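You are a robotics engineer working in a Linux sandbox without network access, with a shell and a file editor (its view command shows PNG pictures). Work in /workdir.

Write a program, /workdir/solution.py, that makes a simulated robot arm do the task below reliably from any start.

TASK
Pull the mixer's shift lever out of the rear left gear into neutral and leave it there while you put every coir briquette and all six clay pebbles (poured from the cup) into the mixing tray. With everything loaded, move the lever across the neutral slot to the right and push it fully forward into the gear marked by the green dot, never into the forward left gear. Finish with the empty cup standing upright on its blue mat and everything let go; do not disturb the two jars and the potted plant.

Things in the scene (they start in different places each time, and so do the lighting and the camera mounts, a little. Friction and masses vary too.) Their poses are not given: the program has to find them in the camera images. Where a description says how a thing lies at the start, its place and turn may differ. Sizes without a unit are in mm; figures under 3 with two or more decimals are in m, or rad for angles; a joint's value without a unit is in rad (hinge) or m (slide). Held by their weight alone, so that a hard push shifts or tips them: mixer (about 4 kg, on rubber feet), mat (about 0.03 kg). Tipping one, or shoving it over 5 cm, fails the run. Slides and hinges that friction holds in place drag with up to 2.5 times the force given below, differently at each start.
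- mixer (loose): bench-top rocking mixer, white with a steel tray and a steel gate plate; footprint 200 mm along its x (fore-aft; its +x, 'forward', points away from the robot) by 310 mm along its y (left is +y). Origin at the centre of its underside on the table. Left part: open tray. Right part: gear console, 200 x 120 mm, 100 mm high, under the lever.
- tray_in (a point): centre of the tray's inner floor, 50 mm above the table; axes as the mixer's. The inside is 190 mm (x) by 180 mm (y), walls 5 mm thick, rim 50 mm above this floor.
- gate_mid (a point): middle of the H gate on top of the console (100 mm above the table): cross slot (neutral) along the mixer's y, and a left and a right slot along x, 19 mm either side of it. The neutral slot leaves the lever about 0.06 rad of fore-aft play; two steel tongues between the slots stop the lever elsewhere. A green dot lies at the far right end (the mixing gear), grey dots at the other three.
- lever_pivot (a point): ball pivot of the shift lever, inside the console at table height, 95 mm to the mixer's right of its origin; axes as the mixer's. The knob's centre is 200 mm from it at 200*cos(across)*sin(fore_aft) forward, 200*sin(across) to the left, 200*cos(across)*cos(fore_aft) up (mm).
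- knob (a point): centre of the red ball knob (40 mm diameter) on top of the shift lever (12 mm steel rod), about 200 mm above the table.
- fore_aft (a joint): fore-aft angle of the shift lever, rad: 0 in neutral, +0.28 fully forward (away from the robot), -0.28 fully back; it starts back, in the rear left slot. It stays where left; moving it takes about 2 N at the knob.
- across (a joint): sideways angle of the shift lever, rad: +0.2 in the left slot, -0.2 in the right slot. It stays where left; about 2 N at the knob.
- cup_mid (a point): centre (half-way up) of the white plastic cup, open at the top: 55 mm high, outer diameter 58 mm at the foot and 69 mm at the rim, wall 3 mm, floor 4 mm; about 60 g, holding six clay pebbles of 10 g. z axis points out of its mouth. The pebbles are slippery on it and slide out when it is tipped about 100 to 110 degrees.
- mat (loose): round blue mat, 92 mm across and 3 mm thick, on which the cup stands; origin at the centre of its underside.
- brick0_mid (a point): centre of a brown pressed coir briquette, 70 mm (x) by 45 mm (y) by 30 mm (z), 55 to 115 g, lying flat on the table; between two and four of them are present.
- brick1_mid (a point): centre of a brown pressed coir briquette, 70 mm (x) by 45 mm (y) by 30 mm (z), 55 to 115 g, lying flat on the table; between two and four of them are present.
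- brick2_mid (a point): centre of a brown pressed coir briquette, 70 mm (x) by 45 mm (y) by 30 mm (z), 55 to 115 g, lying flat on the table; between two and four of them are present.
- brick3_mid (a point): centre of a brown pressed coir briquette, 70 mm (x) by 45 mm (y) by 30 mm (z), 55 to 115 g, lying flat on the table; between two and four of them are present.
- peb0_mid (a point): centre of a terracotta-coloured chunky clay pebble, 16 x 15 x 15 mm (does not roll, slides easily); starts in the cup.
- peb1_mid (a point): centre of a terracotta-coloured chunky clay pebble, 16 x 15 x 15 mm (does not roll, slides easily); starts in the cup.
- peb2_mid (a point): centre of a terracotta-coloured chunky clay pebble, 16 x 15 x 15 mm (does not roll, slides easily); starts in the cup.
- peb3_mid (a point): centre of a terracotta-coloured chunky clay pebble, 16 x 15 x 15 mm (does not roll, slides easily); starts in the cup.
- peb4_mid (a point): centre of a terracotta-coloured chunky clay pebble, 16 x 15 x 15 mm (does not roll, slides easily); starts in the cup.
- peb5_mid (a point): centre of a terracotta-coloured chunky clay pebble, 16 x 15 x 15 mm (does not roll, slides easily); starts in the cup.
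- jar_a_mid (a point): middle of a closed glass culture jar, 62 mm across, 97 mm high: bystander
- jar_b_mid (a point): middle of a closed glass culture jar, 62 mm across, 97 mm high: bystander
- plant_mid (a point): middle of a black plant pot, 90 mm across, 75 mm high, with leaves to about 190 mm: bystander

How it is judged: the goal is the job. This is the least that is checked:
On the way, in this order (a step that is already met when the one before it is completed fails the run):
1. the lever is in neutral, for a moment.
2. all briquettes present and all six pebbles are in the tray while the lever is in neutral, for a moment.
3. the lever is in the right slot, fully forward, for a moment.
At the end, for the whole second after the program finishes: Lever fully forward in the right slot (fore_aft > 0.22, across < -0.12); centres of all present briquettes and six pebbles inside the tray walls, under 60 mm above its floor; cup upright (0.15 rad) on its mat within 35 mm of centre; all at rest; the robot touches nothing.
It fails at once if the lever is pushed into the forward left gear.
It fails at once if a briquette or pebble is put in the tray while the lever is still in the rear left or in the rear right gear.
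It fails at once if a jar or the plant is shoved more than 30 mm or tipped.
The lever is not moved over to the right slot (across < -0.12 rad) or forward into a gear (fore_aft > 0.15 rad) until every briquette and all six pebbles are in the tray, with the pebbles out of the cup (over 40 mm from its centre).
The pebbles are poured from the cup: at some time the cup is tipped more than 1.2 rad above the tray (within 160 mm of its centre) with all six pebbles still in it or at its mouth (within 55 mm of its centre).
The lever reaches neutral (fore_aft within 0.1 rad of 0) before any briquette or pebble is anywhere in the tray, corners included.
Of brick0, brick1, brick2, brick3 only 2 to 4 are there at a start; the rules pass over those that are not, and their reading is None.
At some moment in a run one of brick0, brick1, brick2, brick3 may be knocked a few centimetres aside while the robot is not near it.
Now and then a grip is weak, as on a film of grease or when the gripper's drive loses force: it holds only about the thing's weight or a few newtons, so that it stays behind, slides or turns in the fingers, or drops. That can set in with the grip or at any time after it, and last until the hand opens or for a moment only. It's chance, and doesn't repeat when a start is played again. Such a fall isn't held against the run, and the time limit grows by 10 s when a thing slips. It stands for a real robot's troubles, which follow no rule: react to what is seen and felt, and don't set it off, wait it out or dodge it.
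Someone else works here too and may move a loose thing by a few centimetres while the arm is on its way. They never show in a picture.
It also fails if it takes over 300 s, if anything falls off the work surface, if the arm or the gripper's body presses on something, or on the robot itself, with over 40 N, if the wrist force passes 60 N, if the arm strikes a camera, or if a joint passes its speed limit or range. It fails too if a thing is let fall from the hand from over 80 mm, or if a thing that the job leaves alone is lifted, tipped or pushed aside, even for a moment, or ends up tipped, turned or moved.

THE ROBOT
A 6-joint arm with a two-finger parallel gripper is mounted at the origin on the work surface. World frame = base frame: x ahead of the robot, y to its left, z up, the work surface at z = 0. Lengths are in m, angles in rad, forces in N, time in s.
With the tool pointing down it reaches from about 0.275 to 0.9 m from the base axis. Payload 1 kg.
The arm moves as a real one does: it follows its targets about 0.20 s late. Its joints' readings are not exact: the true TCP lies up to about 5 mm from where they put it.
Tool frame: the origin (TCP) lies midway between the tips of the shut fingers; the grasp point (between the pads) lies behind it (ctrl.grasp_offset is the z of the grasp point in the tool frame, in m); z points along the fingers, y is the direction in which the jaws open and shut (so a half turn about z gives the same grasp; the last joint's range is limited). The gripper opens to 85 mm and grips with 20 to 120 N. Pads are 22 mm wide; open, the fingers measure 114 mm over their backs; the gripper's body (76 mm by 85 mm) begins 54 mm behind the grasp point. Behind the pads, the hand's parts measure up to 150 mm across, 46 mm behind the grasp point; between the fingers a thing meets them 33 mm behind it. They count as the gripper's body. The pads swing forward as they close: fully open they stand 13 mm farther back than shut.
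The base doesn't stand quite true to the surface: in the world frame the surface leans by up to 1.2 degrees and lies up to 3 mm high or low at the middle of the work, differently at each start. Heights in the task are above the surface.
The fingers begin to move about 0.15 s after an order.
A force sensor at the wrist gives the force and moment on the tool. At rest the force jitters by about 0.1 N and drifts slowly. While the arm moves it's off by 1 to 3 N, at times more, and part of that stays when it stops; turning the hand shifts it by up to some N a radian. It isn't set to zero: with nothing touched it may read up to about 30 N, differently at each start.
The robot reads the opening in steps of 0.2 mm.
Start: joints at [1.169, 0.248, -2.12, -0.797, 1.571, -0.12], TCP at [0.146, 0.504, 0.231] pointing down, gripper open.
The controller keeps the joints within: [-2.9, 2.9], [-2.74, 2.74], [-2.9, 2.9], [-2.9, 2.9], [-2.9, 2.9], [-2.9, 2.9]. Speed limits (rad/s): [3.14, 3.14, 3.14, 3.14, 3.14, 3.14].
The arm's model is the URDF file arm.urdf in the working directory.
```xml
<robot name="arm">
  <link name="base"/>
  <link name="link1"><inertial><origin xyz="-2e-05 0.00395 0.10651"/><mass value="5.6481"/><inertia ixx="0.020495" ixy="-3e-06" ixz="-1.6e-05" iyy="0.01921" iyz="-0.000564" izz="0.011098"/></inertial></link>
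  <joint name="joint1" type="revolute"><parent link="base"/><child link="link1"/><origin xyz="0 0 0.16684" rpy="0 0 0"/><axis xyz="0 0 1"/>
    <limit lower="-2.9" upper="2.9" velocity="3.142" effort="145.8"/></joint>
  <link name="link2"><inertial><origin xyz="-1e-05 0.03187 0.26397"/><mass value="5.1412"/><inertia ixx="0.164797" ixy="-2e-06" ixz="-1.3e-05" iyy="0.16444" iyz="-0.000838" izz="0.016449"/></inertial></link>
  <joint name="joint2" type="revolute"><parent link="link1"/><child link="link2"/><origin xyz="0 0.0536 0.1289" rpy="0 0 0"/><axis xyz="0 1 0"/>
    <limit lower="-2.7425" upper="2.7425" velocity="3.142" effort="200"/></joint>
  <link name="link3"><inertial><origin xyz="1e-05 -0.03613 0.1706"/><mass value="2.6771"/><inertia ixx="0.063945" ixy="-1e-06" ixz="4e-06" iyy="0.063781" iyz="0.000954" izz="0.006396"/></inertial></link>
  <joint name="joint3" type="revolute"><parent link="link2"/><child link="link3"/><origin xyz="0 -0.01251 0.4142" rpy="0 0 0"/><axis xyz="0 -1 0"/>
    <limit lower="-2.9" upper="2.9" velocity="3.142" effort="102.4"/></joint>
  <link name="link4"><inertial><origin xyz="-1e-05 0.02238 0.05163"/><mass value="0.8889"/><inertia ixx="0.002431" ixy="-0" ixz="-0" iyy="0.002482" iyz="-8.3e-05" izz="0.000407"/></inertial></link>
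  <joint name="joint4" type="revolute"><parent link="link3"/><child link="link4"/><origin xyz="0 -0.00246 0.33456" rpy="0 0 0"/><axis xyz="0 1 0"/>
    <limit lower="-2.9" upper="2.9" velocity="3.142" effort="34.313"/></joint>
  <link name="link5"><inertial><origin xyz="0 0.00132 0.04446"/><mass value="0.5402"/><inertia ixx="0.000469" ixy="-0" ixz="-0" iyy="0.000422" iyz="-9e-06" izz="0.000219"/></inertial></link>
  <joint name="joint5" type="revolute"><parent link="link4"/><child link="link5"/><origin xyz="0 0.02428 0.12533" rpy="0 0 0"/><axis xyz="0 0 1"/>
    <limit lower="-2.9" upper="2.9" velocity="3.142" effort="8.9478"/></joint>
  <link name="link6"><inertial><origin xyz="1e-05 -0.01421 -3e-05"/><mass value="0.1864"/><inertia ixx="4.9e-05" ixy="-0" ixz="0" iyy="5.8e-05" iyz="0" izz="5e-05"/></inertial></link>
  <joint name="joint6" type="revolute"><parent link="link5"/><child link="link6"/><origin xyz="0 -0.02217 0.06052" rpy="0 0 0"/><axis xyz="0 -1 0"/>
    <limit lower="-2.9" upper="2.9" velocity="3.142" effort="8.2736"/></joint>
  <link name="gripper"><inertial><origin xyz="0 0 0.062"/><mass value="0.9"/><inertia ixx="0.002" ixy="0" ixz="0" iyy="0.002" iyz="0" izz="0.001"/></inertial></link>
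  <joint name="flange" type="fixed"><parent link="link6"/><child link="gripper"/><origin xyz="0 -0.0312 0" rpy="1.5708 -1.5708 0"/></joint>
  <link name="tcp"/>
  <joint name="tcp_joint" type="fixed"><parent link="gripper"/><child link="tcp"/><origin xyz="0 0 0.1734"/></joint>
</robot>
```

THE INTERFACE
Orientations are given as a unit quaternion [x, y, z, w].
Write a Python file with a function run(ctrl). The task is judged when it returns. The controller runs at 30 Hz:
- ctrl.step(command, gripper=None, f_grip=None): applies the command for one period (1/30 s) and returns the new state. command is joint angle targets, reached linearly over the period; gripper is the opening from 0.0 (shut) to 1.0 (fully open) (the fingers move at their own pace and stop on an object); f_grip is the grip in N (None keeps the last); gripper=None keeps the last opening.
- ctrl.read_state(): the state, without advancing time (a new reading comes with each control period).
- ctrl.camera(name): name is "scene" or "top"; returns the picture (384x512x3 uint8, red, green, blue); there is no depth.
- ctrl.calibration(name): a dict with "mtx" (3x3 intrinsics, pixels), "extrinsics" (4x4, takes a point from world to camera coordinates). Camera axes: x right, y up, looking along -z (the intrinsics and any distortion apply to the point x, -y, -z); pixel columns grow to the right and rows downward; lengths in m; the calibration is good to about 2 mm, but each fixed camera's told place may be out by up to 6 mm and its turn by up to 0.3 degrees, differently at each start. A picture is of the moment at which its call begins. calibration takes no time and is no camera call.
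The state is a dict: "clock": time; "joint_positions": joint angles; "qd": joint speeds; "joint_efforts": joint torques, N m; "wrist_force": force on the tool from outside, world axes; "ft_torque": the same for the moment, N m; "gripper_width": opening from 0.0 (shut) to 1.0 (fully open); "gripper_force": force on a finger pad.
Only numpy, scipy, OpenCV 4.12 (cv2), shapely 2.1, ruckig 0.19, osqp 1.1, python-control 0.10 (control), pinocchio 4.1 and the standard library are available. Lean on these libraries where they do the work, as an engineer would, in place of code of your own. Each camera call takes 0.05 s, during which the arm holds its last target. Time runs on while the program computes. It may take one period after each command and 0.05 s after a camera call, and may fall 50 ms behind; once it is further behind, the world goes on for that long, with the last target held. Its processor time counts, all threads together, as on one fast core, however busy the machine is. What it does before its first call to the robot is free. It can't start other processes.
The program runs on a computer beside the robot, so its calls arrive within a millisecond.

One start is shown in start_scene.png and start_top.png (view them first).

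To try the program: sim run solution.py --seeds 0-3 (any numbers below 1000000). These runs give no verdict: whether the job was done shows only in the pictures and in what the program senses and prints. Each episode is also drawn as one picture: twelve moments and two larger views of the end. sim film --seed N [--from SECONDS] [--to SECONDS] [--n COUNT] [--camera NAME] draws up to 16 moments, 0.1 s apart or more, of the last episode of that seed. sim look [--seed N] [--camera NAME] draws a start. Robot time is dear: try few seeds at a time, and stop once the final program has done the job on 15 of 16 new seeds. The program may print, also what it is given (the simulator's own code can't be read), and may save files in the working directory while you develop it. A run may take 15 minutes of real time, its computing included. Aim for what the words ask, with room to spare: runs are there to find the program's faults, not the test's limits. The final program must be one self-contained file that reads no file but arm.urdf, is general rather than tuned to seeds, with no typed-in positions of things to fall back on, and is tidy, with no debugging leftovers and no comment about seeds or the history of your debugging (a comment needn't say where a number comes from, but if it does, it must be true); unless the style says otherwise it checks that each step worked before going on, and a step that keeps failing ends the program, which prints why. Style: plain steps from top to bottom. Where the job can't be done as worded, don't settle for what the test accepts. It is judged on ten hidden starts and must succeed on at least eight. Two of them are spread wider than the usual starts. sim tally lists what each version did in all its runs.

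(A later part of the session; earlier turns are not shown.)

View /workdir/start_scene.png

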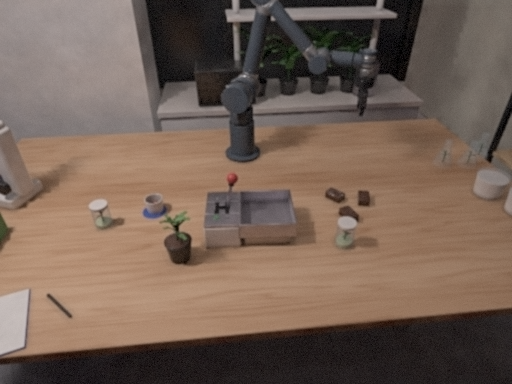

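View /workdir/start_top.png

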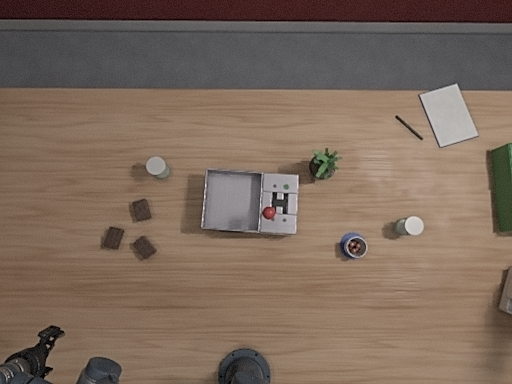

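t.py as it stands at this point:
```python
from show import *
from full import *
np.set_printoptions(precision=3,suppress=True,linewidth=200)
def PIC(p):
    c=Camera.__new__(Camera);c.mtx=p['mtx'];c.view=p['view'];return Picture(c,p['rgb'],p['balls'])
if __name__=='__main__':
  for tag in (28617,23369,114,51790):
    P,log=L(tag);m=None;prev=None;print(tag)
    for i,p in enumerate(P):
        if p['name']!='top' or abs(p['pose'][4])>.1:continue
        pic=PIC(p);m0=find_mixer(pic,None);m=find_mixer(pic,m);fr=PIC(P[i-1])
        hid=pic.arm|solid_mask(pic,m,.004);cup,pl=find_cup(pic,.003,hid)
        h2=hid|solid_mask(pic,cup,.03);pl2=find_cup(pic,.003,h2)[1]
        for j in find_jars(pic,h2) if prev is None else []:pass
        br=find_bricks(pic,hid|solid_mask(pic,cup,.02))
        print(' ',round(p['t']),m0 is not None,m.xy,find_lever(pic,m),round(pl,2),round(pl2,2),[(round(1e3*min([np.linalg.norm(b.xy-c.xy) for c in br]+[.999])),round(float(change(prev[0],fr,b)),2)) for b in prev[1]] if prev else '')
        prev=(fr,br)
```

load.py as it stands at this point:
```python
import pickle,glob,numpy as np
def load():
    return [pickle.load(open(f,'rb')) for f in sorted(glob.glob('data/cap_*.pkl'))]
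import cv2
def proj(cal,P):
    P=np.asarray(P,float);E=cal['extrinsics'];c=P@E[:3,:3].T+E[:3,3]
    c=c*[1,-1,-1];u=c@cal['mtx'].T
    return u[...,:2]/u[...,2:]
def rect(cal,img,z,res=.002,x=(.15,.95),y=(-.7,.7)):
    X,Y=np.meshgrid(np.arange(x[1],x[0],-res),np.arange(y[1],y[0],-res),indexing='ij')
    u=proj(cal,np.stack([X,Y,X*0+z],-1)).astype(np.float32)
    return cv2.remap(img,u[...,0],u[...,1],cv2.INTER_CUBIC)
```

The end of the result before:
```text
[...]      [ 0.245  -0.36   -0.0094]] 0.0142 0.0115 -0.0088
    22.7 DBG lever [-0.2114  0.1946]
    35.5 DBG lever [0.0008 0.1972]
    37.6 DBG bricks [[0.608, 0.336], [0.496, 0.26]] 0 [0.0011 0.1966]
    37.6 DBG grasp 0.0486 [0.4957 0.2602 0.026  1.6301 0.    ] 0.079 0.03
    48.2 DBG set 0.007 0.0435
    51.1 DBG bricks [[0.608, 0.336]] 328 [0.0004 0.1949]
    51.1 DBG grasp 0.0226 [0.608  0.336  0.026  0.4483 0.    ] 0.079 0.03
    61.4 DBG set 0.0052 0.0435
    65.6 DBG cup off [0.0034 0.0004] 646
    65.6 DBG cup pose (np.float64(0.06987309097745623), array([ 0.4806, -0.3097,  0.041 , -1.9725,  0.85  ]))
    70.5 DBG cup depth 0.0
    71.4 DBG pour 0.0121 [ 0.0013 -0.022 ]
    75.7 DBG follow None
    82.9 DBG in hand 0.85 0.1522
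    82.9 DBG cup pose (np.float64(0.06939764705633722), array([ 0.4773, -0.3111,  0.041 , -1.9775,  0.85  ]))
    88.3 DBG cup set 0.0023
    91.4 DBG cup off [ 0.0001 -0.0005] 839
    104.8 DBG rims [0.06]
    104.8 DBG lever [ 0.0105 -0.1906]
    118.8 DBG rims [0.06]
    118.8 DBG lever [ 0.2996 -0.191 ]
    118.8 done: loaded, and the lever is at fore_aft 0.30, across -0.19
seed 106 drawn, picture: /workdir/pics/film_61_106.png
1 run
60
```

```bash
cd /workdir; python - <<'E'
from t import *
P,log=L(19269);T=[p for p in P if p['name']=='top'];S=[p for p in P if p['name']=='scene'];m=find_mixer(PIC(T[0]));c=at_height(m.place(TRAY_MID),.08)
n=lambda A,t:min(A,key=lambda p:abs(p['t']-t))
b=[.33,.45,.03]
rows=[[crop(n(T,t),c,40,6) for t in (46,51.1,59.5,65.6)],[crop(T[0],b,40,6,1),crop(n(T,65.6),b,40,6,1),crop(S[0],b,40,6),crop(n(T,37.6),[.55,.3,.03],40,6)]]
save(rows)
pic=PIC(T[0]);u,v=pic.camera.project(np.array(b)).astype(int);print(u,v)
for t in (47,60):
  i=(log[:,0]>t)&(log[:,0]<t+2.2);print((log[i][:,:4]-[0,*log[i][0,1:4]])[::3].T.round(1))
E
```

View /workdir/m.png

```text
119 278
[[47.  47.1 47.2 47.3 47.4 47.5 47.6 47.7 47.8 47.9 48.  48.1 48.2 48.3 48.4 48.5 48.6 48.7 48.8 48.9 49.  49.1]
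 [ 0.  -0.   0.1  0.2  0.1  0.1  0.2  0.1 -0.1 -0.3 -1.  -2.3 -1.6 -1.4  1.2 -0.4  0.2 -0.   0.4  0.1  0.1  0.9]
 [ 0.  -0.5  0.1 -0.6 -0.1 -0.1 -0.4 -0.1 -0.3 -0.2 -1.2 -1.5 -0.6 -0.5  1.4 -0.1 -0.4 -0.3 -0.1  0.  -0.6 -0.6]
 [ 0.  -0.2 -0.3  0.1  0.2  0.4  0.2 -0.1  0.1  0.2  3.1  9.4 10.2  9.3  3.4 -0.3  1.4  0.8  0.8  0.1 -0.   0.3]]
[[60.  60.1 60.2 60.3 60.4 60.5 60.6 60.7 60.8 60.9 61.  61.1 61.2 61.3 61.4 61.5 61.6 61.7 61.8 61.9 62.  62.1]
 [ 0.  -0.1 -0.  -0.3  0.  -0.1 -0.2 -0.1  0.   0.1 -0.1 -1.5 -3.  -3.   0.2  1.  -0.4 -0.2 -0.1  0.1 -0.  -0.1]
 [ 0.   0.2  0.4  0.1  0.1  0.2  0.3  0.2  0.3  0.2  0.3 -0.8 -0.5 -0.3  0.1  0.9 -0.1  0.1  0.1  0.3  0.3  0.5]
 [ 0.  -0.2  0.  -0.2 -0.2 -0.2  0.2 -0.2 -0.4  0.2 -0.4  3.3 11.8 14.4  7.8  2.5 -0.4  0.7  0.7  0.4 -1.  -0.5]]
```

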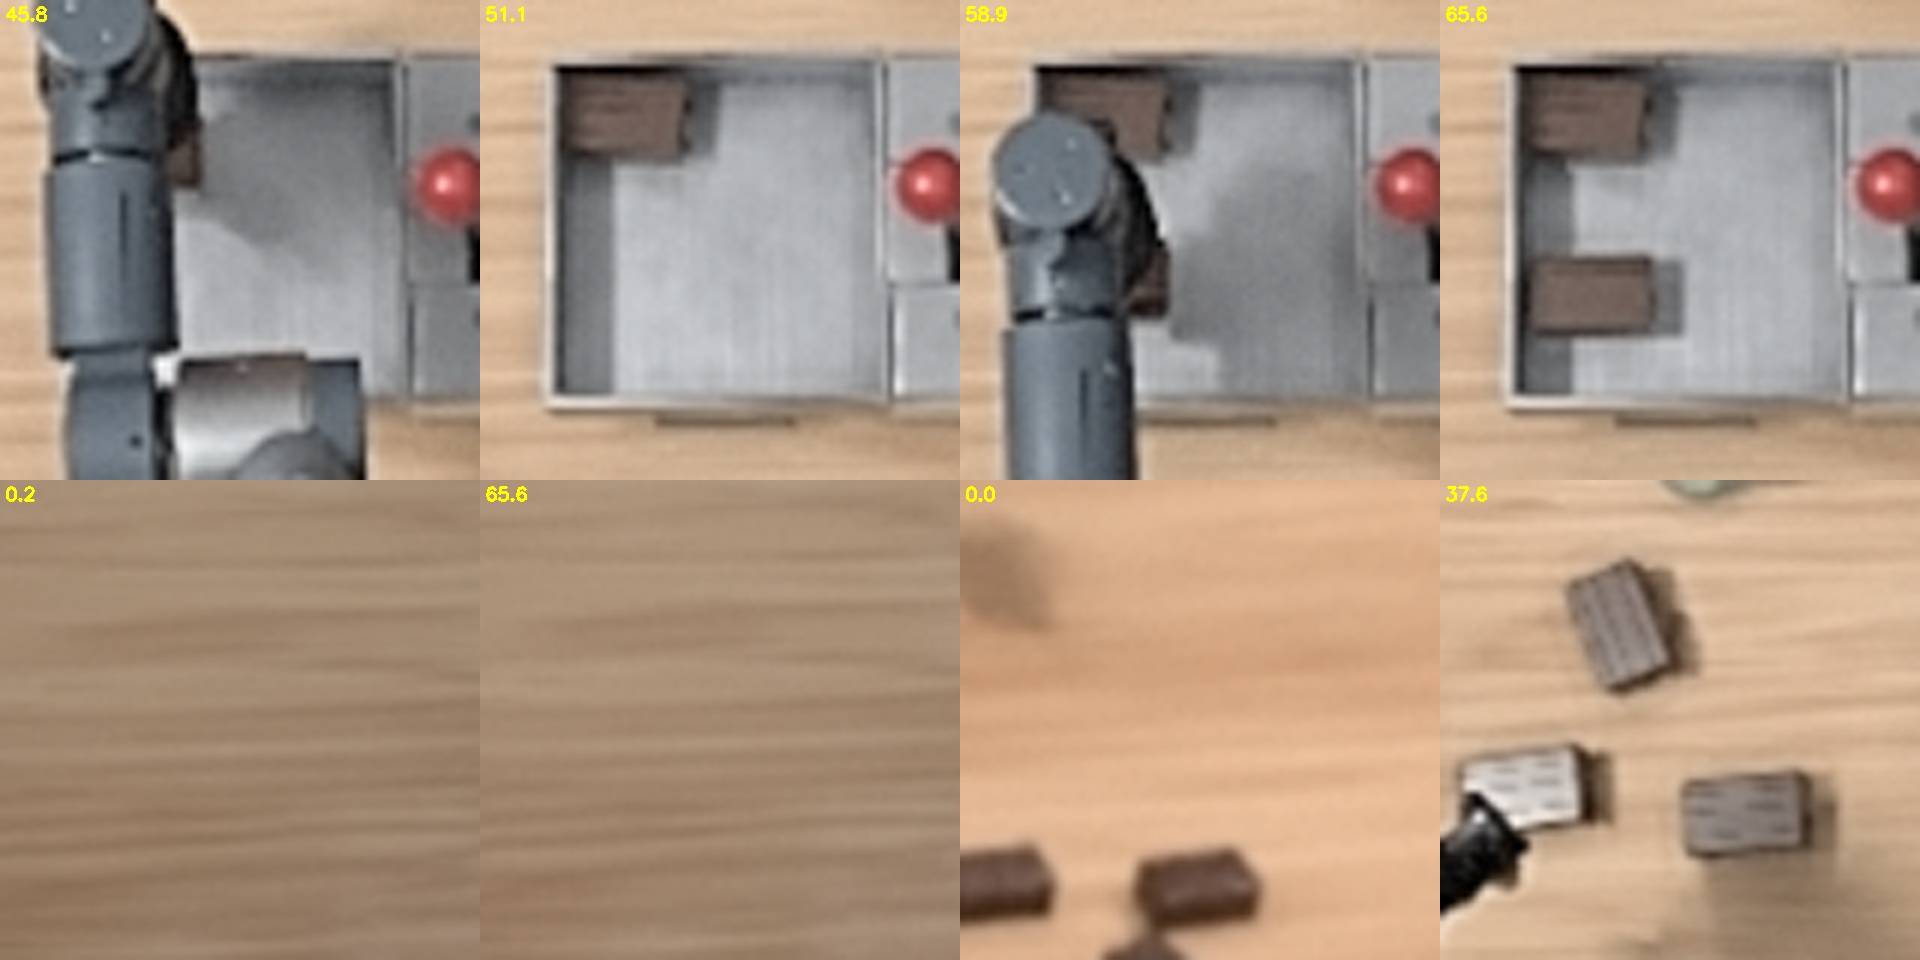

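```bash
cd /workdir; cat > t3.py <<'E'
from t import *
from load import load
import full
full.print=lambda *a:None
def new():
    sc=Scene.__new__(Scene);sc.mixer=sc.cup=sc.mat=None;sc.bystanders=[];sc.bricks=[];sc.pebbles=[];return sc
B=np.array([[.146,.504,.3,.09]])
if __name__=='__main__':
  P,log=L(19269);T=[p for p in P if p['name']=='top'];pic=PIC(T[0]);u,v=pic.camera.project(np.array([.505,.41,.03])).astype(int)
  print(T[0]['rgb'][v,u-18:u+18].T)
  for a in (pic.brown,pic.grey,pic.tint/pic.level):print((a[v,u-18:u+18]*100).round().astype(int))
  D=load();st=[];o=[]
  for i,d in enumerate(D):
    sc=new();rgb=np.mean(d['top'][:3],0);sc.top=Picture(Camera(d['cal']['top']),rgb,B)
    try:sc.find_things()
    except Stop as e:print(i,e);continue
    fr=Picture(Camera(d['cal']['scene']),np.mean(d['scene'][:2],0),B);pic=sc.top
    for b in sc.bricks:
        p=rim_points(b,-.008)[::9];p=at_height(b.xy+circle(.01,8),.03);f=lambda q,a:float(np.median(q.camera.sample(a,p)))
        st.append([i,f(pic,pic.brown),f(pic,pic.grey),f(pic,pic.luma)/pic.wood_luma,f(fr,fr.brown),f(fr,fr.luma)/fr.wood_luma,b.top])
    im=rgb.astype(np.uint8).copy()
    for b in sc.bricks:cv2.circle(im,tuple(pic.camera.project(at_height(b.xy,.03)).astype(int)),3,(0,255,255),-1)
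    for j in sc.bystanders[:3]+[sc.cup]:cv2.circle(im,tuple(pic.camera.project(at_height(j.xy,j.top)).astype(int)),2,(255,0,255),-1)
    if i>=30:o.append(im[110:290,90:440])
    if sc.pebbles:print(i,'pebbles')
  st=np.array(st);print(st[np.argsort(-st[:,3])[:12]]);print(np.percentile(st,[0,5,50,95,100],axis=0))
  cv2.imwrite('m.png',np.vstack([np.hstack(o[i*6:i*6+6]) for i in range(len(o)//6)])[...,::-1])
E
python t3.py
```

View /workdir/m.png

```text
[[161 158 157 156 160 159 156 158 160 157 151 146 145 140  94 134 148 161 166 163 164 164 164 161 160 159 157 158 157 157 155 155 160 164  95  30]
 [135 132 131 130 133 132 129 132 133 130 125 120 121 118  77 122 140 155 162 159 160 160 160 157 156 155 153 154 152 152 150 149 154 156  85  18]
 [111 107 106 105 109 108 105 107 109 106 101  97 100  99  62 111 133 151 158 156 157 157 157 154 153 152 150 151 149 149 146 146 150 152  79  10]]
[ 0  0  0  0  1  1  1  0  1  1  1  1  2  2  2  2  3  5  4  5  6  6  6  7  9  7  7  7  9 10 10 12 11 12 10  7]
[ 0  0  0  0  0  0  0  0  0  0  0  0  0  9 29 52 70 80 85 87 87 87 87 87 87 87 87 87 85 84 83 82 78 69 50 17]
[0 0 0 0 0 0 0 0 0 0 0 1 1 1 0 0 0 0 0 0 0 0 0 0 0 0 0 0 0 1 1 1 1 1 2 2]
[[52.     0.149  0.537  0.956  0.096  0.627  0.03 ]
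 [43.     0.159  0.667  0.94   0.139  0.541  0.03 ]
 [46.     0.196  0.619  0.934  0.204  0.571  0.03 ]
 [87.     0.196  0.658  0.931  0.09   0.563  0.03 ]
 [53.     0.221  0.617  0.91   0.148  0.536  0.03 ]
 [25.     0.234  0.605  0.899  0.184  0.477  0.03 ]
 [17.     0.166  0.561  0.893  0.151  0.621  0.03 ]
 [ 1.     0.147  0.578  0.859  0.09   0.591  0.03 ]
 [74.     0.246  0.587  0.856  0.152  0.625  0.03 ]
 [13.     0.181  0.56   0.856  0.196  0.527  0.03 ]
 [ 5.     0.226  0.556  0.824  0.183  0.595  0.03 ]
 [13.     0.172  0.56   0.818  0.202  0.559  0.03 ]]
[[ 0.     0.083  0.     0.31  -1.959  0.321  0.03 ]
 [ 3.7    0.128  0.     0.431 -0.427  0.419  0.03 ]
 [46.     0.202  0.143  0.565  0.14   0.525  0.03 ]
 [85.3    0.278  0.538  0.8    0.205  0.794  0.03 ]
 [89.     0.293  0.667  0.956  0.358  1.334  0.03 ]]
```

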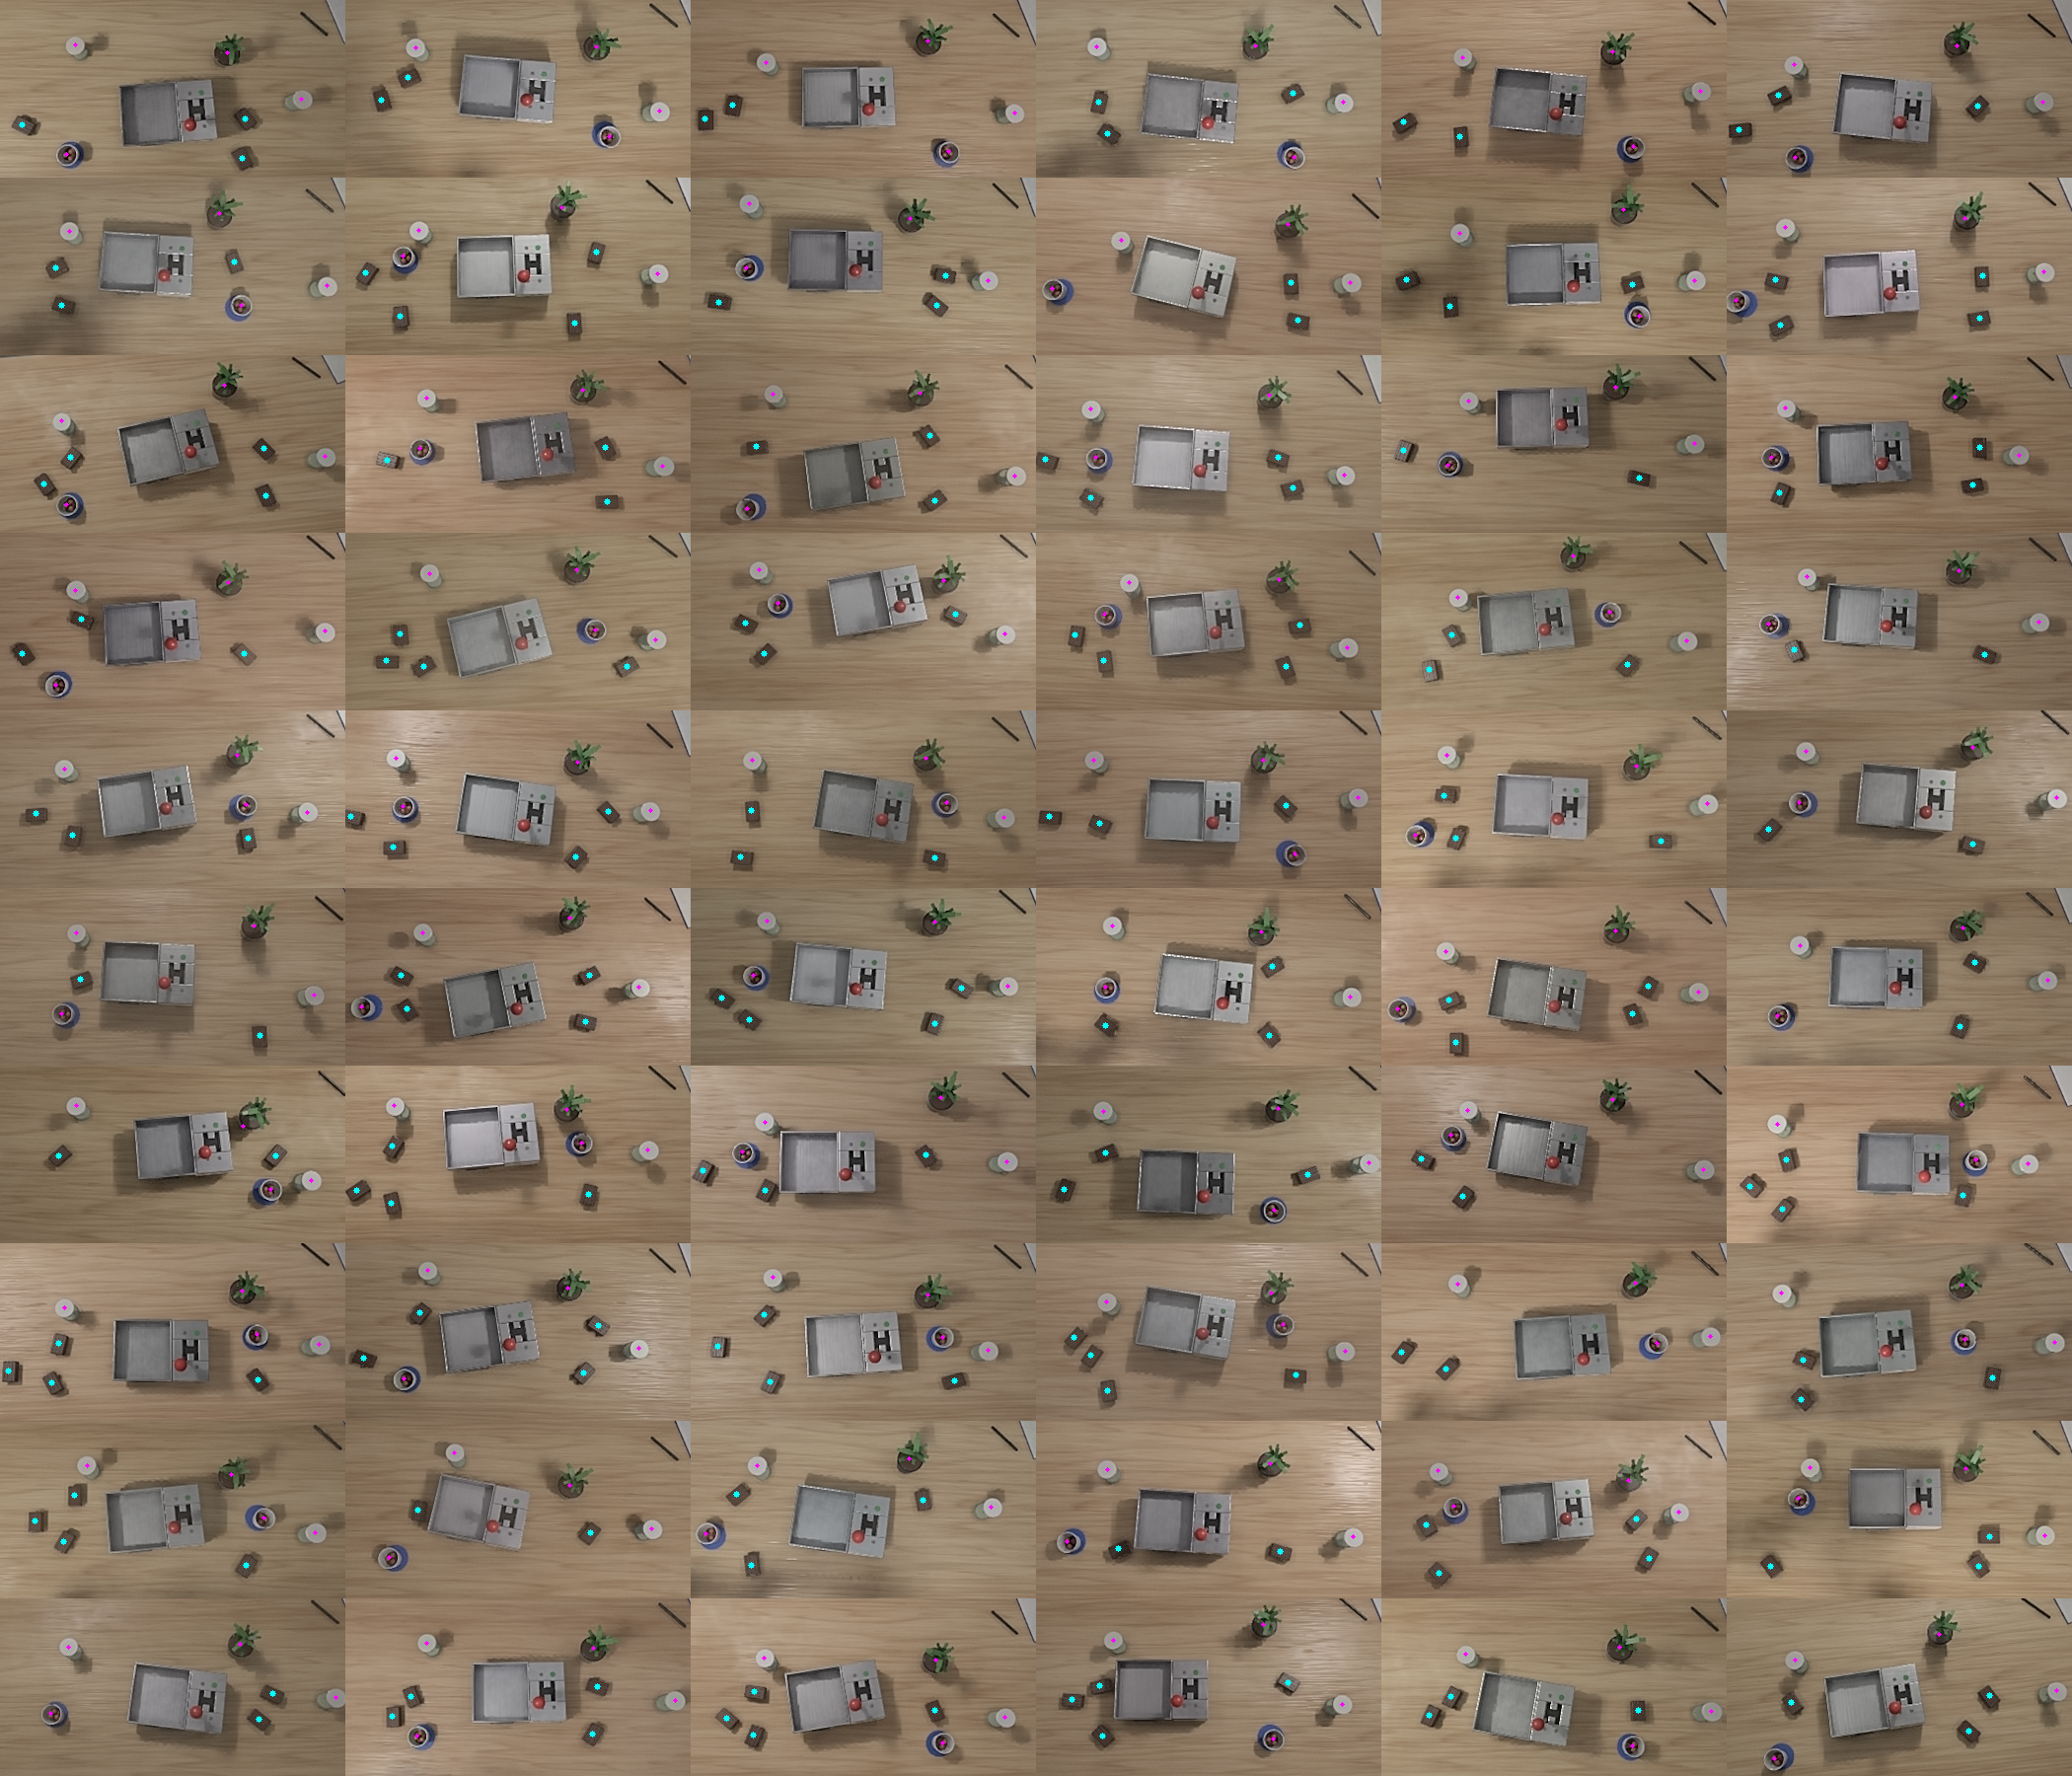

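```bash
cd /workdir; wc -l p*.py; cat p1_head.py p2_vision.py
```

```bash
cd /workdir; cat p4_scene.py; cat t3.py t.py load.py
```

```bash
cd /workdir; cat p5_job.py
```

```text
  106 p1_head.py
  423 p2_vision.py
  213 p3_arm.py
  241 p4_scene.py
  503 p5_job.py
 1486 total
"""Load the rocking mixer and shift it into the mixing gear.

The job is spelled out in run() at the end of the file. Above it are, in order: finding things in
the pictures, the arm, the model of the scene, getting about, and the steps of the job.

Places are given in the table's frame (the base frame, tilted onto the surface once the fingers
have felt it). A hand pose is (x, y, z, yaw, lean): the grasp point, the direction towards which
the hand's body leans, and how far it leans from upright. The jaws always close horizontally,
at right angles to yaw.
"""
import itertools
from dataclasses import dataclass

import cv2
import numpy as np
import pinocchio as pin
import ruckig
import shapely
from scipy import ndimage
from scipy.optimize import least_squares, minimize
from scipy.spatial.transform import Rotation

cv2.setNumThreads(1)

# The things (m, rad)
MIXER_HALF = np.array([0.100, 0.155])
MIXER_TOP = 0.100
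TRAY_MID = np.array([0.0, 0.060])        # in the mixer's frame
TRAY_HALF = np.array([0.095, 0.090])
TRAY_FLOOR = 0.050
PIVOT = np.array([0.0, -0.095])          # in the mixer's frame
GREEN_DOT = np.array([0.055, -0.114])    # in the mixer's frame, measured in the pictures
LEVER_LENGTH, KNOB_RADIUS = 0.200, 0.020
GEAR_FORE, GEAR_ACROSS = 0.28, 0.20
BRICK_LIES = [(0.070, 0.045, 0.030), (0.070, 0.030, 0.045), (0.045, 0.030, 0.070)]    # length, width, height
PEBBLE = 0.016
CUP_HEIGHT, CUP_RIM, CUP_FOOT = 0.055, 0.0345, 0.029
MAT_RADIUS, MAT_TOP = 0.046, 0.003
JAR_RADIUS, JAR_TOP = 0.031, 0.097
POT_RADIUS, POT_TOP = 0.045, 0.075
LEAF_RADIUS, LEAF_TOP = 0.064, 0.195

# The plan view: the part of the table that is searched, and its cell size
PLAN_LOW, PLAN_HIGH, CELL = np.array([0.14, -0.72]), np.array([0.95, 0.72]), 0.003
PLAN_XY = np.stack(np.meshgrid(*[np.arange(a, b, CELL) for a, b in zip(PLAN_LOW, PLAN_HIGH)],
                               indexing="ij"), -1)


class Stop(Exception):
    """The job can't go on; the message says why."""


def turn(angle):
    """2-D rotation matrix."""
    c, s = np.cos(angle), np.sin(angle)
    return np.array([[c, -s], [s, c]])


def heading(angle):
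    return np.array([np.cos(angle), np.sin(angle)])


def bearing(xy):
    return np.arctan2(xy[1], xy[0])


def wrap(angle, period=2 * np.pi):
    return (angle + period / 2) % period - period / 2


def at_height(xy, z):
    xy = np.asarray(xy, float)
    return np.concatenate([xy, np.full(xy.shape[:-1] + (1,), z)], -1)


def circle(radius, count=32):
    return radius * heading(np.linspace(0, 2 * np.pi, count, endpoint=False)).T


@dataclass
class Solid:
    """An upright box with rounded corners; with no half sizes it is a cylinder."""
    xy: np.ndarray
    top: float
    half: tuple = (0.0, 0.0)
    yaw: float = 0.0
    radius: float = 0.0
    bottom: float = -0.05

    def local(self, xy):
        return (xy - self.xy) @ turn(self.yaw)

    def place(self, local_xy):
        return self.xy + np.asarray(local_xy) @ turn(self.yaw).T

    def gap_in_plan(self, xy):
        d = np.abs(self.local(xy)) - self.half
        outside = np.hypot(np.maximum(d[..., 0], 0), np.maximum(d[..., 1], 0))
        return outside + np.minimum(np.maximum(d[..., 0], d[..., 1]), 0) - self.radius

    def gap(self, points):
        side = self.gap_in_plan(points[..., :2])
        over = np.maximum(points[..., 2] - self.top, self.bottom - points[..., 2])
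        return np.hypot(np.maximum(side, 0), np.maximum(over, 0)) + np.minimum(np.maximum(side, over), 0)


# ---------------------------------------------------------------------------------- cameras

class Camera:
    """Pinhole camera; `view` takes points to the camera's axes (x right, y down, z ahead)."""

    def __init__(self, calibration):
        self.mtx = np.array(calibration["mtx"], float)
        self.view = np.diag([1.0, -1.0, -1.0, 1.0]) @ np.array(calibration["extrinsics"], float)

    @property
    def centre(self):
        return np.linalg.inv(self.view)[:3, 3]

    def project(self, points):
        p = (points @ self.view[:3, :3].T + self.view[:3, 3]) @ self.mtx.T
        return p[..., :2] / p[..., 2:]

    def sample(self, image, points):
        uv = self.project(points)
        return ndimage.map_coordinates(image, [uv[..., 1], uv[..., 0]], order=1, mode="nearest")

    def plan(self, image, z):
        """The image laid out on the plan view's cells, true for things at height z."""
        cells = np.array([[0, CELL, PLAN_LOW[0]], [CELL, 0, PLAN_LOW[1]], [0, 0, z], [0, 0, 1]])
        return cv2.warpPerspective(image.astype(np.float32), self.mtx @ self.view[:3] @ cells,
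                                   PLAN_XY.shape[1::-1], flags=cv2.INTER_LINEAR | cv2.WARP_INVERSE_MAP)

    def outline(self, shape, points):
        """Mask of the points' convex hull."""
        hull = cv2.convexHull(np.round(16 * self.project(points)).astype(np.int32))
        return cv2.fillConvexPoly(np.zeros(shape, np.uint8), hull, 1, shift=4) > 0

    def cover(self, shape, balls):
        """Mask of what lies behind the balls (x, y, z, radius)."""
        mask = np.zeros(shape, np.uint8)
        depth = balls[:, :3] @ self.view[2, :3] + self.view[2, 3]
        for uv, radius in zip(self.project(balls[:, :3]), self.mtx[0, 0] * balls[:, 3] / depth):
            cv2.circle(mask, (int(uv[0]), int(uv[1])), int(radius) + 4, 1, -1)
        return mask > 0


class Picture:
    """A picture split into colour measures that shadows hardly change."""

    def __init__(self, camera, rgb, arm_balls):
        self.camera = camera
        rgb = np.asarray(rgb, np.float32)
        self.luma = rgb @ np.float32([0.299, 0.587, 0.114])
        self.arm = camera.cover(self.luma.shape, arm_balls)
        r, g, b = cv2.split(cv2.GaussianBlur(rgb, (0, 0), 0.7))
        self.level = cv2.GaussianBlur(self.luma, (0, 0), 1.6) + 3    # the camera blurs colour alike
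        self.chroma = r - b
        self.warmth = self.chroma / self.level
        self.red = (r - np.maximum(g, b)) / self.level
        self.green = (g - np.maximum(r, b)) / self.level
        self.blue = (b - np.maximum(r, g)) / self.level
        table = at_height(PLAN_XY[::8, ::8], 0.0)
        hue = (g - b) / np.maximum(self.chroma, 4)
        self.wood_warmth = np.median(camera.sample(self.warmth, table))
        self.wood_luma = np.median(camera.sample(self.luma, table))
        wood_hue = np.median(camera.sample(hue, table))
        self.brown = wood_hue - hue                                  # 0 on wood, more on coir
        self.tint = wood_hue * self.chroma - (g - b)                 # the same, but 0 on grey too
        self.grey = np.clip(1 - self.warmth / self.wood_warmth, 0, 1)
        self.white = self.grey * np.clip(1 - (np.maximum(self.blue, self.green) - 0.03) / 0.08, 0, 1)

    def shows(self, points):
        """Share of the points that the arm doesn't hide."""
        return 1 - self.camera.sample(self.arm.view(np.uint8), points).mean()


def disc(radius, inner=0.0):
    """Averaging kernel for the plan view: a disc, or a ring from `inner` outward."""
    n = int(radius / CELL) + 1
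    r = CELL * np.hypot(*np.mgrid[-n:n + 1, -n:n + 1])
    kernel = np.clip((radius - r) / CELL + 0.5, 0, 1) * np.clip((r - inner) / CELL + 0.5 + (inner == 0), 0, 1)
    return (kernel / kernel.sum()).astype(np.float32)


def average(plan, kernel):
    return cv2.filter2D(plan, -1, kernel)


def peak(score):
    cell = np.unravel_index(np.argmax(score), score.shape)
    return PLAN_XY[cell], score[cell]


def climb(score, start, steps):
    """The nearest maximum of score()."""
    simplex = np.vstack([np.zeros(len(start)), np.eye(len(start))])
    best = minimize(lambda u: -score(start + u * steps), simplex[0], method="Nelder-Mead",
                    options={"initial_simplex": simplex, "xatol": 0.05, "fatol": np.inf})
    return start + best.x * steps, -best.fun


def solid_mask(pic, solid, margin):
    """Mask of the solid, grown by the margin."""
    corners = np.array([[1, 1], [1, -1], [-1, 1], [-1, -1]]) * solid.half
    xy = solid.place((corners[:, None] + circle(solid.radius + margin, 12)).reshape(-1, 2))
    return pic.camera.outline(pic.luma.shape, np.vstack([at_height(xy, max(solid.bottom, 0)),
                                                         at_height(xy, solid.top)]))


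def find_knob(pic, mixer):
    """Pixel at the middle of the red knob, or None."""
    reach = [knob_place(mixer, a * GEAR_FORE, b * GEAR_ACROSS) for a in (-1.1, 1.1) for b in (-1.1, 1.1)]
    redness = cv2.GaussianBlur(pic.red, (0, 0), 2.0) * pic.camera.outline(pic.red.shape, np.array(reach))
    v, u = np.unravel_index(np.argmax(redness), redness.shape)
    if redness[v, u] < 0.45:
        return None
    rows, cols = np.indices(redness.shape)
    spot = np.hypot(rows - v, cols - u) < 11
    weight = spot * np.clip(pic.tint / pic.tint[spot].max() - 0.25, 0, 0.25)
    return np.array(ndimage.center_of_mass(weight))[::-1]


# Points along the mixer's four top edges (far, near, left, right), and the outward direction at each
EDGE_NORMALS = np.repeat([[1, 0], [-1, 0], [0, 1], [0, -1]], 20, 0)
EDGE = (EDGE_NORMALS + np.tile(np.linspace(-0.88, 0.88, 20), 4)[:, None] * np.abs(EDGE_NORMALS[:, ::-1])) * MIXER_HALF


def on_mixer(pic, image, mixer, xy):
    """The image's values at places on the mixer's top."""
    return pic.camera.sample(image, at_height(mixer.place(xy), MIXER_TOP))


def steel_to_wood(pic, mixer):
    """How much greyer it is just inside the mixer's outline than just outside, all the way round."""
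    pairs = np.array([EDGE - 0.008 * EDGE_NORMALS, EDGE + 0.008 * EDGE_NORMALS])
    inside, outside = on_mixer(pic, pic.grey, mixer, pairs)
    return (inside - outside) * ~on_mixer(pic, pic.arm.view(np.uint8), mixer, pairs).any(0)


def find_mixer(pic):
    """The mixer, by its green dot, its outer edges and its dark gate; None unless they all agree."""
    on_steel = average(pic.camera.plan(pic.grey * ~pic.arm, MIXER_TOP), disc(0.03, 0.012)) > 0.7
    green = pic.camera.plan(np.maximum(pic.green, -0.05), MIXER_TOP)
    spots = (average(green, disc(0.007)) - average(green, disc(0.022, 0.016))) * on_steel
    for _ in range(4):
        dot, _ = peak(spots)
        spots[np.linalg.norm(PLAN_XY - dot, axis=-1) < 0.03] = 0
        mixer = fit_mixer(pic, [Solid(dot - turn(yaw) @ GREEN_DOT, MIXER_TOP, MIXER_HALF, yaw)
                                for yaw in np.arange(-1.2, 1.2, 0.02)])
        if mixer:
            gate = on_mixer(pic, pic.luma, mixer, PIVOT + [[0, y] for y in (-0.019, 0, 0.019)])
            plate = on_mixer(pic, pic.luma, mixer, PIVOT + circle(0.05, 12))
            if gate.min() < 0.7 * np.median(plate):
                return mixer
    return None


def follow_mixer(pic, last):
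    """The mixer, which may have been shifted a little, from those of its edges that the arm doesn't hide."""
    shifts = itertools.product(np.arange(-0.048, 0.049, 0.008), repeat=2)
    return fit_mixer(pic, [Solid(last.xy + shift, MIXER_TOP, MIXER_HALF, last.yaw) for shift in shifts])


def fit_mixer(pic, guesses):
    """Fit the best of the guesses to the mixer's outer edges; None unless they fit."""
    mixer = max(guesses, key=lambda guess: steel_to_wood(pic, guess).sum())
    lines = EDGE[:, None] + EDGE_NORMALS[:, None] * np.arange(-0.012, 0.0121, 0.0005)[:, None]
    for _ in range(2):
        rise = ndimage.gaussian_filter1d(on_mixer(pic, pic.chroma, mixer, lines), 4, axis=1, order=1)
        found = mixer.place(lines[np.arange(len(EDGE)), rise.argmax(1)])
        wall_shows = ((mixer.local(pic.camera.centre[:2]) - EDGE) * EDGE_NORMALS).sum(1) > 0
        use = ~on_mixer(pic, pic.arm.view(np.uint8), mixer, lines).any(1) & ~wall_shows
        if min(use[:40].sum(), use[40:].sum()) < 6:
            return None

        def misses(p):
            return (((found - p[:2]) @ turn(p[2]) - EDGE) * EDGE_NORMALS).sum(1)

        fit = least_squares(lambda p: misses(p)[use], [*mixer.xy, mixer.yaw], loss="cauchy", f_scale=0.0015).x
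        mixer = Solid(fit[:2], MIXER_TOP, MIXER_HALF, fit[2])
    good = (np.abs(misses(fit)) < 0.003) & (steel_to_wood(pic, mixer) > 0.2)
    return mixer if all(good[side][use[side]].mean() > 0.6 for side in (slice(0, 40), slice(40, 80))) else None


def knob_place(mixer, fore_aft, across):
    offset = LEVER_LENGTH * np.array([np.cos(across) * np.sin(fore_aft), np.sin(across)])
    return at_height(mixer.place(PIVOT + offset), LEVER_LENGTH * np.cos(across) * np.cos(fore_aft))


def find_lever(pic, mixer):
    """(fore_aft, across) of the lever, or None if the knob is hidden."""
    pixel = find_knob(pic, mixer)
    if pixel is None:
        return None
    angles = least_squares(lambda a: pic.camera.project(knob_place(mixer, *a)) - pixel, [0.0, 0.0]).x
    knob = knob_place(mixer, *angles)
    in_gate = np.all(np.abs(angles) < np.array([GEAR_FORE, GEAR_ACROSS]) + 0.05)
    return angles if in_gate and pic.shows(knob + at_height(circle(KNOB_RADIUS), 0)) > 0.9 else None


def find_mat(pic, hidden):
    """Centre of the blue mat, whose edge shows even with the cup on it; None if hidden."""
    blue = pic.camera.plan(np.clip(pic.blue - 0.03, 0, 0.08) / 0.08 * ~hidden, MAT_TOP)
    spot, amount = peak(average(blue, disc(MAT_RADIUS)))
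    if amount < 0.04:
        return None
    rings = np.array([circle(MAT_RADIUS + d, 48) for d in (-0.004, 0.004)])

    def edge(centre):
        inner, outer = pic.camera.sample(pic.chroma, at_height(centre + rings, MAT_TOP))
        return np.mean((outer - inner) * np.clip(0.3 - inner / 20, 0, 1))

    start = max(np.vstack([spot, spot + circle(0.007, 6), spot + circle(0.014, 12)]), key=edge)
    return climb(edge, start, np.full(2, 0.003))[0]


RIM_PLAIN = 0.095    # least contrast of a rim that counts as seen


def fit_rim(pic, near, z):
    """The cup's level rim at height z within 15 mm of a place: its centre, and its contrast."""
    rings = np.array([circle(r, 48) for r in (0.027, 0.033, 0.039)])

    def contrast(centre):
        inner, rim, outer = pic.camera.sample(pic.luma, at_height(centre + rings, z)) + 1
        return np.mean(0.6 * np.clip(1 - inner / rim, -0.1, 0.25) + 0.4 * np.clip(1 - outer / rim, -0.1, 0.25))

    start = max(near + np.array(list(itertools.product(np.arange(-0.015, 0.016, 0.003), repeat=2))), key=contrast)
    return climb(contrast, start, np.full(2, 0.001))


def find_cup(pic, hidden):
    """The cup standing on the table or its mat, by its white wall and thin rim; None if there is none."""
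    z = MAT_TOP + CUP_HEIGHT
    white = pic.camera.plan(pic.white * ~hidden, z) * (np.linalg.norm(PLAN_XY, axis=-1) < 0.9)
    wall = average(white, disc(0.034, 0.024)) - 0.5 * average(white, disc(0.06, 0.045))
    fits = []
    for _ in range(4):
        near, whiteness = peak(wall)
        wall[np.linalg.norm(PLAN_XY - near, axis=-1) < 0.05] = 0
        if whiteness > 0.3:
            fits.append(fit_rim(pic, near, z))
    print("DBG rims", [round(float(f[1]), 2) for f in fits]) if not fits or max(f[1] for f in fits) < 0.12 else 0
    xy, contrast = max(fits, key=lambda fit: fit[1], default=(None, 0.0))
    return Solid(xy, z, radius=CUP_RIM) if contrast > RIM_PLAIN else None


def fit_lying_cup(pic, near, z):
    """A cup on its side with its middle at height z: (x, y, direction of its mouth), and its contrast."""
    ends = ((CUP_HEIGHT / 2, CUP_RIM), (-CUP_HEIGHT / 2, CUP_FOOT))
    shape = np.vstack([np.insert(circle(radius, 16), 0, along, axis=1) for along, radius in ends])
    shine = pic.white * pic.luma

    def contrast(p):
        points = np.column_stack([p[:2] + shape[:, :2] @ turn(p[2]).T, z + shape[:, 2]])
        outline = shapely.MultiPoint(pic.camera.project(points)).convex_hull.exterior
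        edge = shapely.get_coordinates(shapely.line_interpolate_point(outline, np.arange(48) / 48, normalized=True))
        outward = (edge - edge.mean(0)) / np.linalg.norm(edge - edge.mean(0), axis=1, keepdims=True)

        def step(image, reach):
            inside, outside = (ndimage.map_coordinates(image, (edge + d * outward).T[::-1], order=1)
                               for d in (-reach, reach))
            return np.clip((inside - outside) / pic.wood_luma, -0.3, 0.3)

        return np.mean(np.abs(step(pic.luma, 0.8)) + step(shine, 2.5)) / 2

    return max((climb(contrast, np.array([*near, mouth]), np.array([0.004, 0.004, 0.2]))
                for mouth in np.arange(8) * np.pi / 4), key=lambda fit: fit[1])


def find_fallen_cup(pic, mixer, hidden):
    """A cup lying on the table, or lying or standing in the tray; None if there is none.

    Returns the cup and the direction of its mouth (None if it stands).
    """
    tray = Solid(mixer.place(TRAY_MID), 0, TRAY_HALF - 0.025, mixer.yaw).gap_in_plan(PLAN_XY) < 0
    table = np.linalg.norm(PLAN_XY, axis=-1) < 0.85
    finds = []
    for base, region, mask in ((0.0, table, hidden), (TRAY_FLOOR, tray, pic.arm)):
        shine = pic.camera.plan(pic.white * pic.luma / pic.wood_luma * ~mask, base + CUP_RIM)
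        near, amount = peak((average(shine, disc(0.03)) - 0.5 * average(shine, disc(0.055, 0.045))) * region)
        if amount < 0.3:
            continue
        xy, contrast = fit_rim(pic, near, base + CUP_HEIGHT)
        print("DBG fallen", base, amount, contrast)
        if contrast > 1.4 * RIM_PLAIN:
            return Solid(xy, base + CUP_HEIGHT, radius=CUP_RIM, bottom=base), None
        (x, y, mouth), contrast = fit_lying_cup(pic, near, base + CUP_RIM)
        print("DBG lying", x, y, mouth, contrast)
        if contrast > 0.15:
            finds.append((contrast, Solid(np.array([x, y]), base + 2 * CUP_RIM, radius=CUP_RIM, bottom=base), mouth))
    return max(finds, key=lambda find: find[0])[1:] if finds else None


def find_jars(pic, hidden):
    """The two jars, by their round white lids."""
    lid = pic.camera.plan(pic.grey * np.clip(pic.level / pic.wood_luma, 0, 1.3) * ~hidden, JAR_TOP)
    score = average(lid, disc(JAR_RADIUS)) - average(lid, disc(0.055, JAR_RADIUS + 0.002))
    jars = []
    for _ in range(2):
        xy, plainness = peak(score)
        if plainness < 0.3:
            raise Stop("I can't find both jars, so I can't keep clear of them")
        jars.append(Solid(xy, JAR_TOP, radius=JAR_RADIUS + 0.005))
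        score[jars[-1].gap_in_plan(PLAN_XY) < 0.03] = 0
    return jars


def find_plant(pic, hidden):
    """The pot, dark or leafy all over, and the room its leaves take."""
    leafy = (pic.green > 0.1) & (pic.level < pic.wood_luma) & ~hidden
    dark = (pic.luma < 0.6 * pic.wood_luma) & ~hidden
    leaves, amount = peak(average(pic.camera.plan(leafy, 0.14), disc(0.05)))
    if amount < 0.1:
        raise Stop("I can't find the plant, so I can't keep clear of it")
    score = average(pic.camera.plan(leafy | dark, POT_TOP), disc(POT_RADIUS)) \
        + average(pic.camera.plan(dark & ~leafy, POT_TOP), disc(POT_RADIUS, 0.03))
    pot, _ = peak(score * (np.linalg.norm(PLAN_XY - leaves, axis=-1) < 0.04))
    return [Solid(pot, POT_TOP, radius=POT_RADIUS + 0.005),
            Solid((pot + leaves) / 2, LEAF_TOP, radius=LEAF_RADIUS, bottom=POT_TOP)]


def find_bricks(pic, hidden):
    """The briquettes on the table: dark brown patches, each fitted with a rectangle."""
    cam = pic.camera
    brown = np.clip(pic.brown, 0, 0.25) * (pic.grey < 0.8) * ~hidden
    left = cam.plan(brown, 0.025) * (np.linalg.norm(PLAN_XY, axis=-1) < 0.9)
    tint, luma = cam.plan(brown * pic.chroma, 0.025), cam.plan(pic.luma, 0.025)
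    bricks = []
    for _ in range(8):
        xy, depth = peak(average(left, disc(0.018)))
        if depth < 0.06:
            break
        distance = np.linalg.norm(PLAN_XY - xy, axis=-1)
        near, core = distance < 0.07, distance < 0.012
        if np.median(luma[core]) > 0.9 * np.percentile(luma[near], 80):
            left[distance < 0.025] = 0
            continue
        cells = PLAN_XY[near]
        value = np.minimum(tint[near] / tint[core].mean(), 1) * (left[near] > 0) - 0.5

        def overlap(p, size):
            gap = Solid(p[:2], 0, np.array(size[:2]) / 2, p[2]).gap_in_plan(cells)
            return value @ np.clip(0.5 - gap / 0.008, 0, 1)

        yaw = max(np.arange(0, np.pi, np.pi / 8), key=lambda a: overlap([*xy, a], BRICK_LIES[0]))
        (x, y, yaw), _ = climb(lambda p: overlap(p, BRICK_LIES[0]), np.array([*xy, yaw]),
                               np.array([0.005, 0.005, 0.15]))
        length, width, height = size = max(BRICK_LIES, key=lambda lie: overlap([x, y, yaw], lie))
        patch = Solid(np.array([x, y]), 0.025, (length / 2, width / 2), yaw)
        left[(patch.gap_in_plan(PLAN_XY) < 0.008) | core] = 0
        if overlap([x, y, yaw], size) > 40:
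            sight = at_height(patch.xy, patch.top) - cam.centre
            seen_at = cam.centre + sight * (0.85 * height - cam.centre[2]) / sight[2]
            bricks.append(Solid(seen_at[:2], height, patch.half, yaw))
    return bricks


def find_pebbles(pic, hidden):
    """Spilt pebbles: small dark spots on the table that are redder than the wood."""
    tint = pic.camera.plan(pic.tint / pic.level, PEBBLE / 2)
    shade = pic.camera.plan(np.log(pic.luma + 10), PEBBLE / 2)
    spot, surround = disc(PEBBLE / 2), disc(0.03, 0.022)
    bare = average(pic.camera.plan(hidden, PEBBLE / 2), disc(0.01)) < 0.05
    dark = average(shade, spot) < average(shade, surround) - 0.05
    score = average(tint, spot) * (bare & dark & (np.linalg.norm(PLAN_XY, axis=-1) < 0.85))
    pebbles = []
    for _ in range(6):
        xy, amount = peak(score)
        if amount > 0.03: print("DBG pebble", xy, amount)
        if amount < 0.031:
            break
        pebbles.append(Solid(xy, PEBBLE, (PEBBLE / 2, PEBBLE / 2)))
        score[np.linalg.norm(PLAN_XY - xy, axis=-1) < PEBBLE] = 0
    return pebbles


def find_load(pic, mixer):
    """The places in the tray (mixer's frame, one per cell) that something covers."""
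    cells = TRAY_MID + np.stack(np.meshgrid(*[np.arange(0.006 - h, h - 0.005, CELL) for h in TRAY_HALF]), -1)
    points = at_height(mixer.place(cells.reshape(-1, 2)), TRAY_FLOOR + 0.025)
    warmth = pic.camera.sample(pic.warmth, points)
    return cells.reshape(-1, 2)[warmth > np.percentile(warmth, 10) + 0.13]


def console_is_bare(pic, mixer, knob):
    """Whether nothing brown or terracotta lies on top of the console."""
    cells = PIVOT + list(itertools.product(np.arange(-0.09, 0.091, CELL), np.arange(-0.05, 0.056, CELL)))
    warmth = on_mixer(pic, pic.warmth * ~solid_mask(pic, knob, 0.012), mixer, cells)
    return warmth.max() < np.median(warmth) + 0.22


def pebble_tint(pic, cup):
    """Redness of the reddest spot inside the cup."""
    inside = at_height(cup.xy + np.vstack([circle(r, 16) for r in np.arange(0, 0.025, 0.004)]), cup.top - 0.005)
    return pic.camera.sample(pic.red, inside).max()


def find_fingertips(pic, corners):
    """Pixel shift from where the shut fingertips (a box with these corners) should show to where they do."""
    expected = pic.camera.project(corners)
    tip = expected[:4].mean(0)
    origin = np.round(tip).astype(int) - 16
    chroma = pic.chroma[origin[1]:origin[1] + 33, origin[0]:origin[0] + 33]
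    hull = cv2.convexHull(np.round(8 * (expected - origin + 0.5) - 0.5).astype(np.int32))
    fine = cv2.fillConvexPoly(np.zeros((264, 264), np.float32), hull, 1)
    shape = cv2.GaussianBlur(cv2.resize(fine, (33, 33), interpolation=cv2.INTER_AREA), (0, 0), 1.8)
    rows, cols = np.nonzero(np.hypot(*np.mgrid[-16:17, -16:17]) < 7.5)

    def likeness(shift):
        seen = ndimage.map_coordinates(chroma, [rows + shift[1], cols + shift[0]], order=1)
        return -np.corrcoef(seen, shape[rows, cols])[0, 1]

    start = max(itertools.product(np.arange(-5.0, 5.1), repeat=2), key=likeness)
    return climb(likeness, np.array(start), np.full(2, 0.5))


def change(before, now, solid):
    """Share of a thing's surroundings whose colour differs between two pictures."""
    mask = solid_mask(now, solid, 0.008) & ~before.arm & ~now.arm

    def colours(pic):
        brown = np.clip(ndimage.gaussian_filter(pic.brown, 1.0), 0, 0.2) / 0.2 * (1 - pic.grey)
        return np.stack([brown, pic.grey, np.clip(pic.red, 0, 1)])[:, mask]

    return np.mean(np.abs(colours(now) - colours(before)).max(0) > 0.35) if mask.sum() > 30 else 0.0
```

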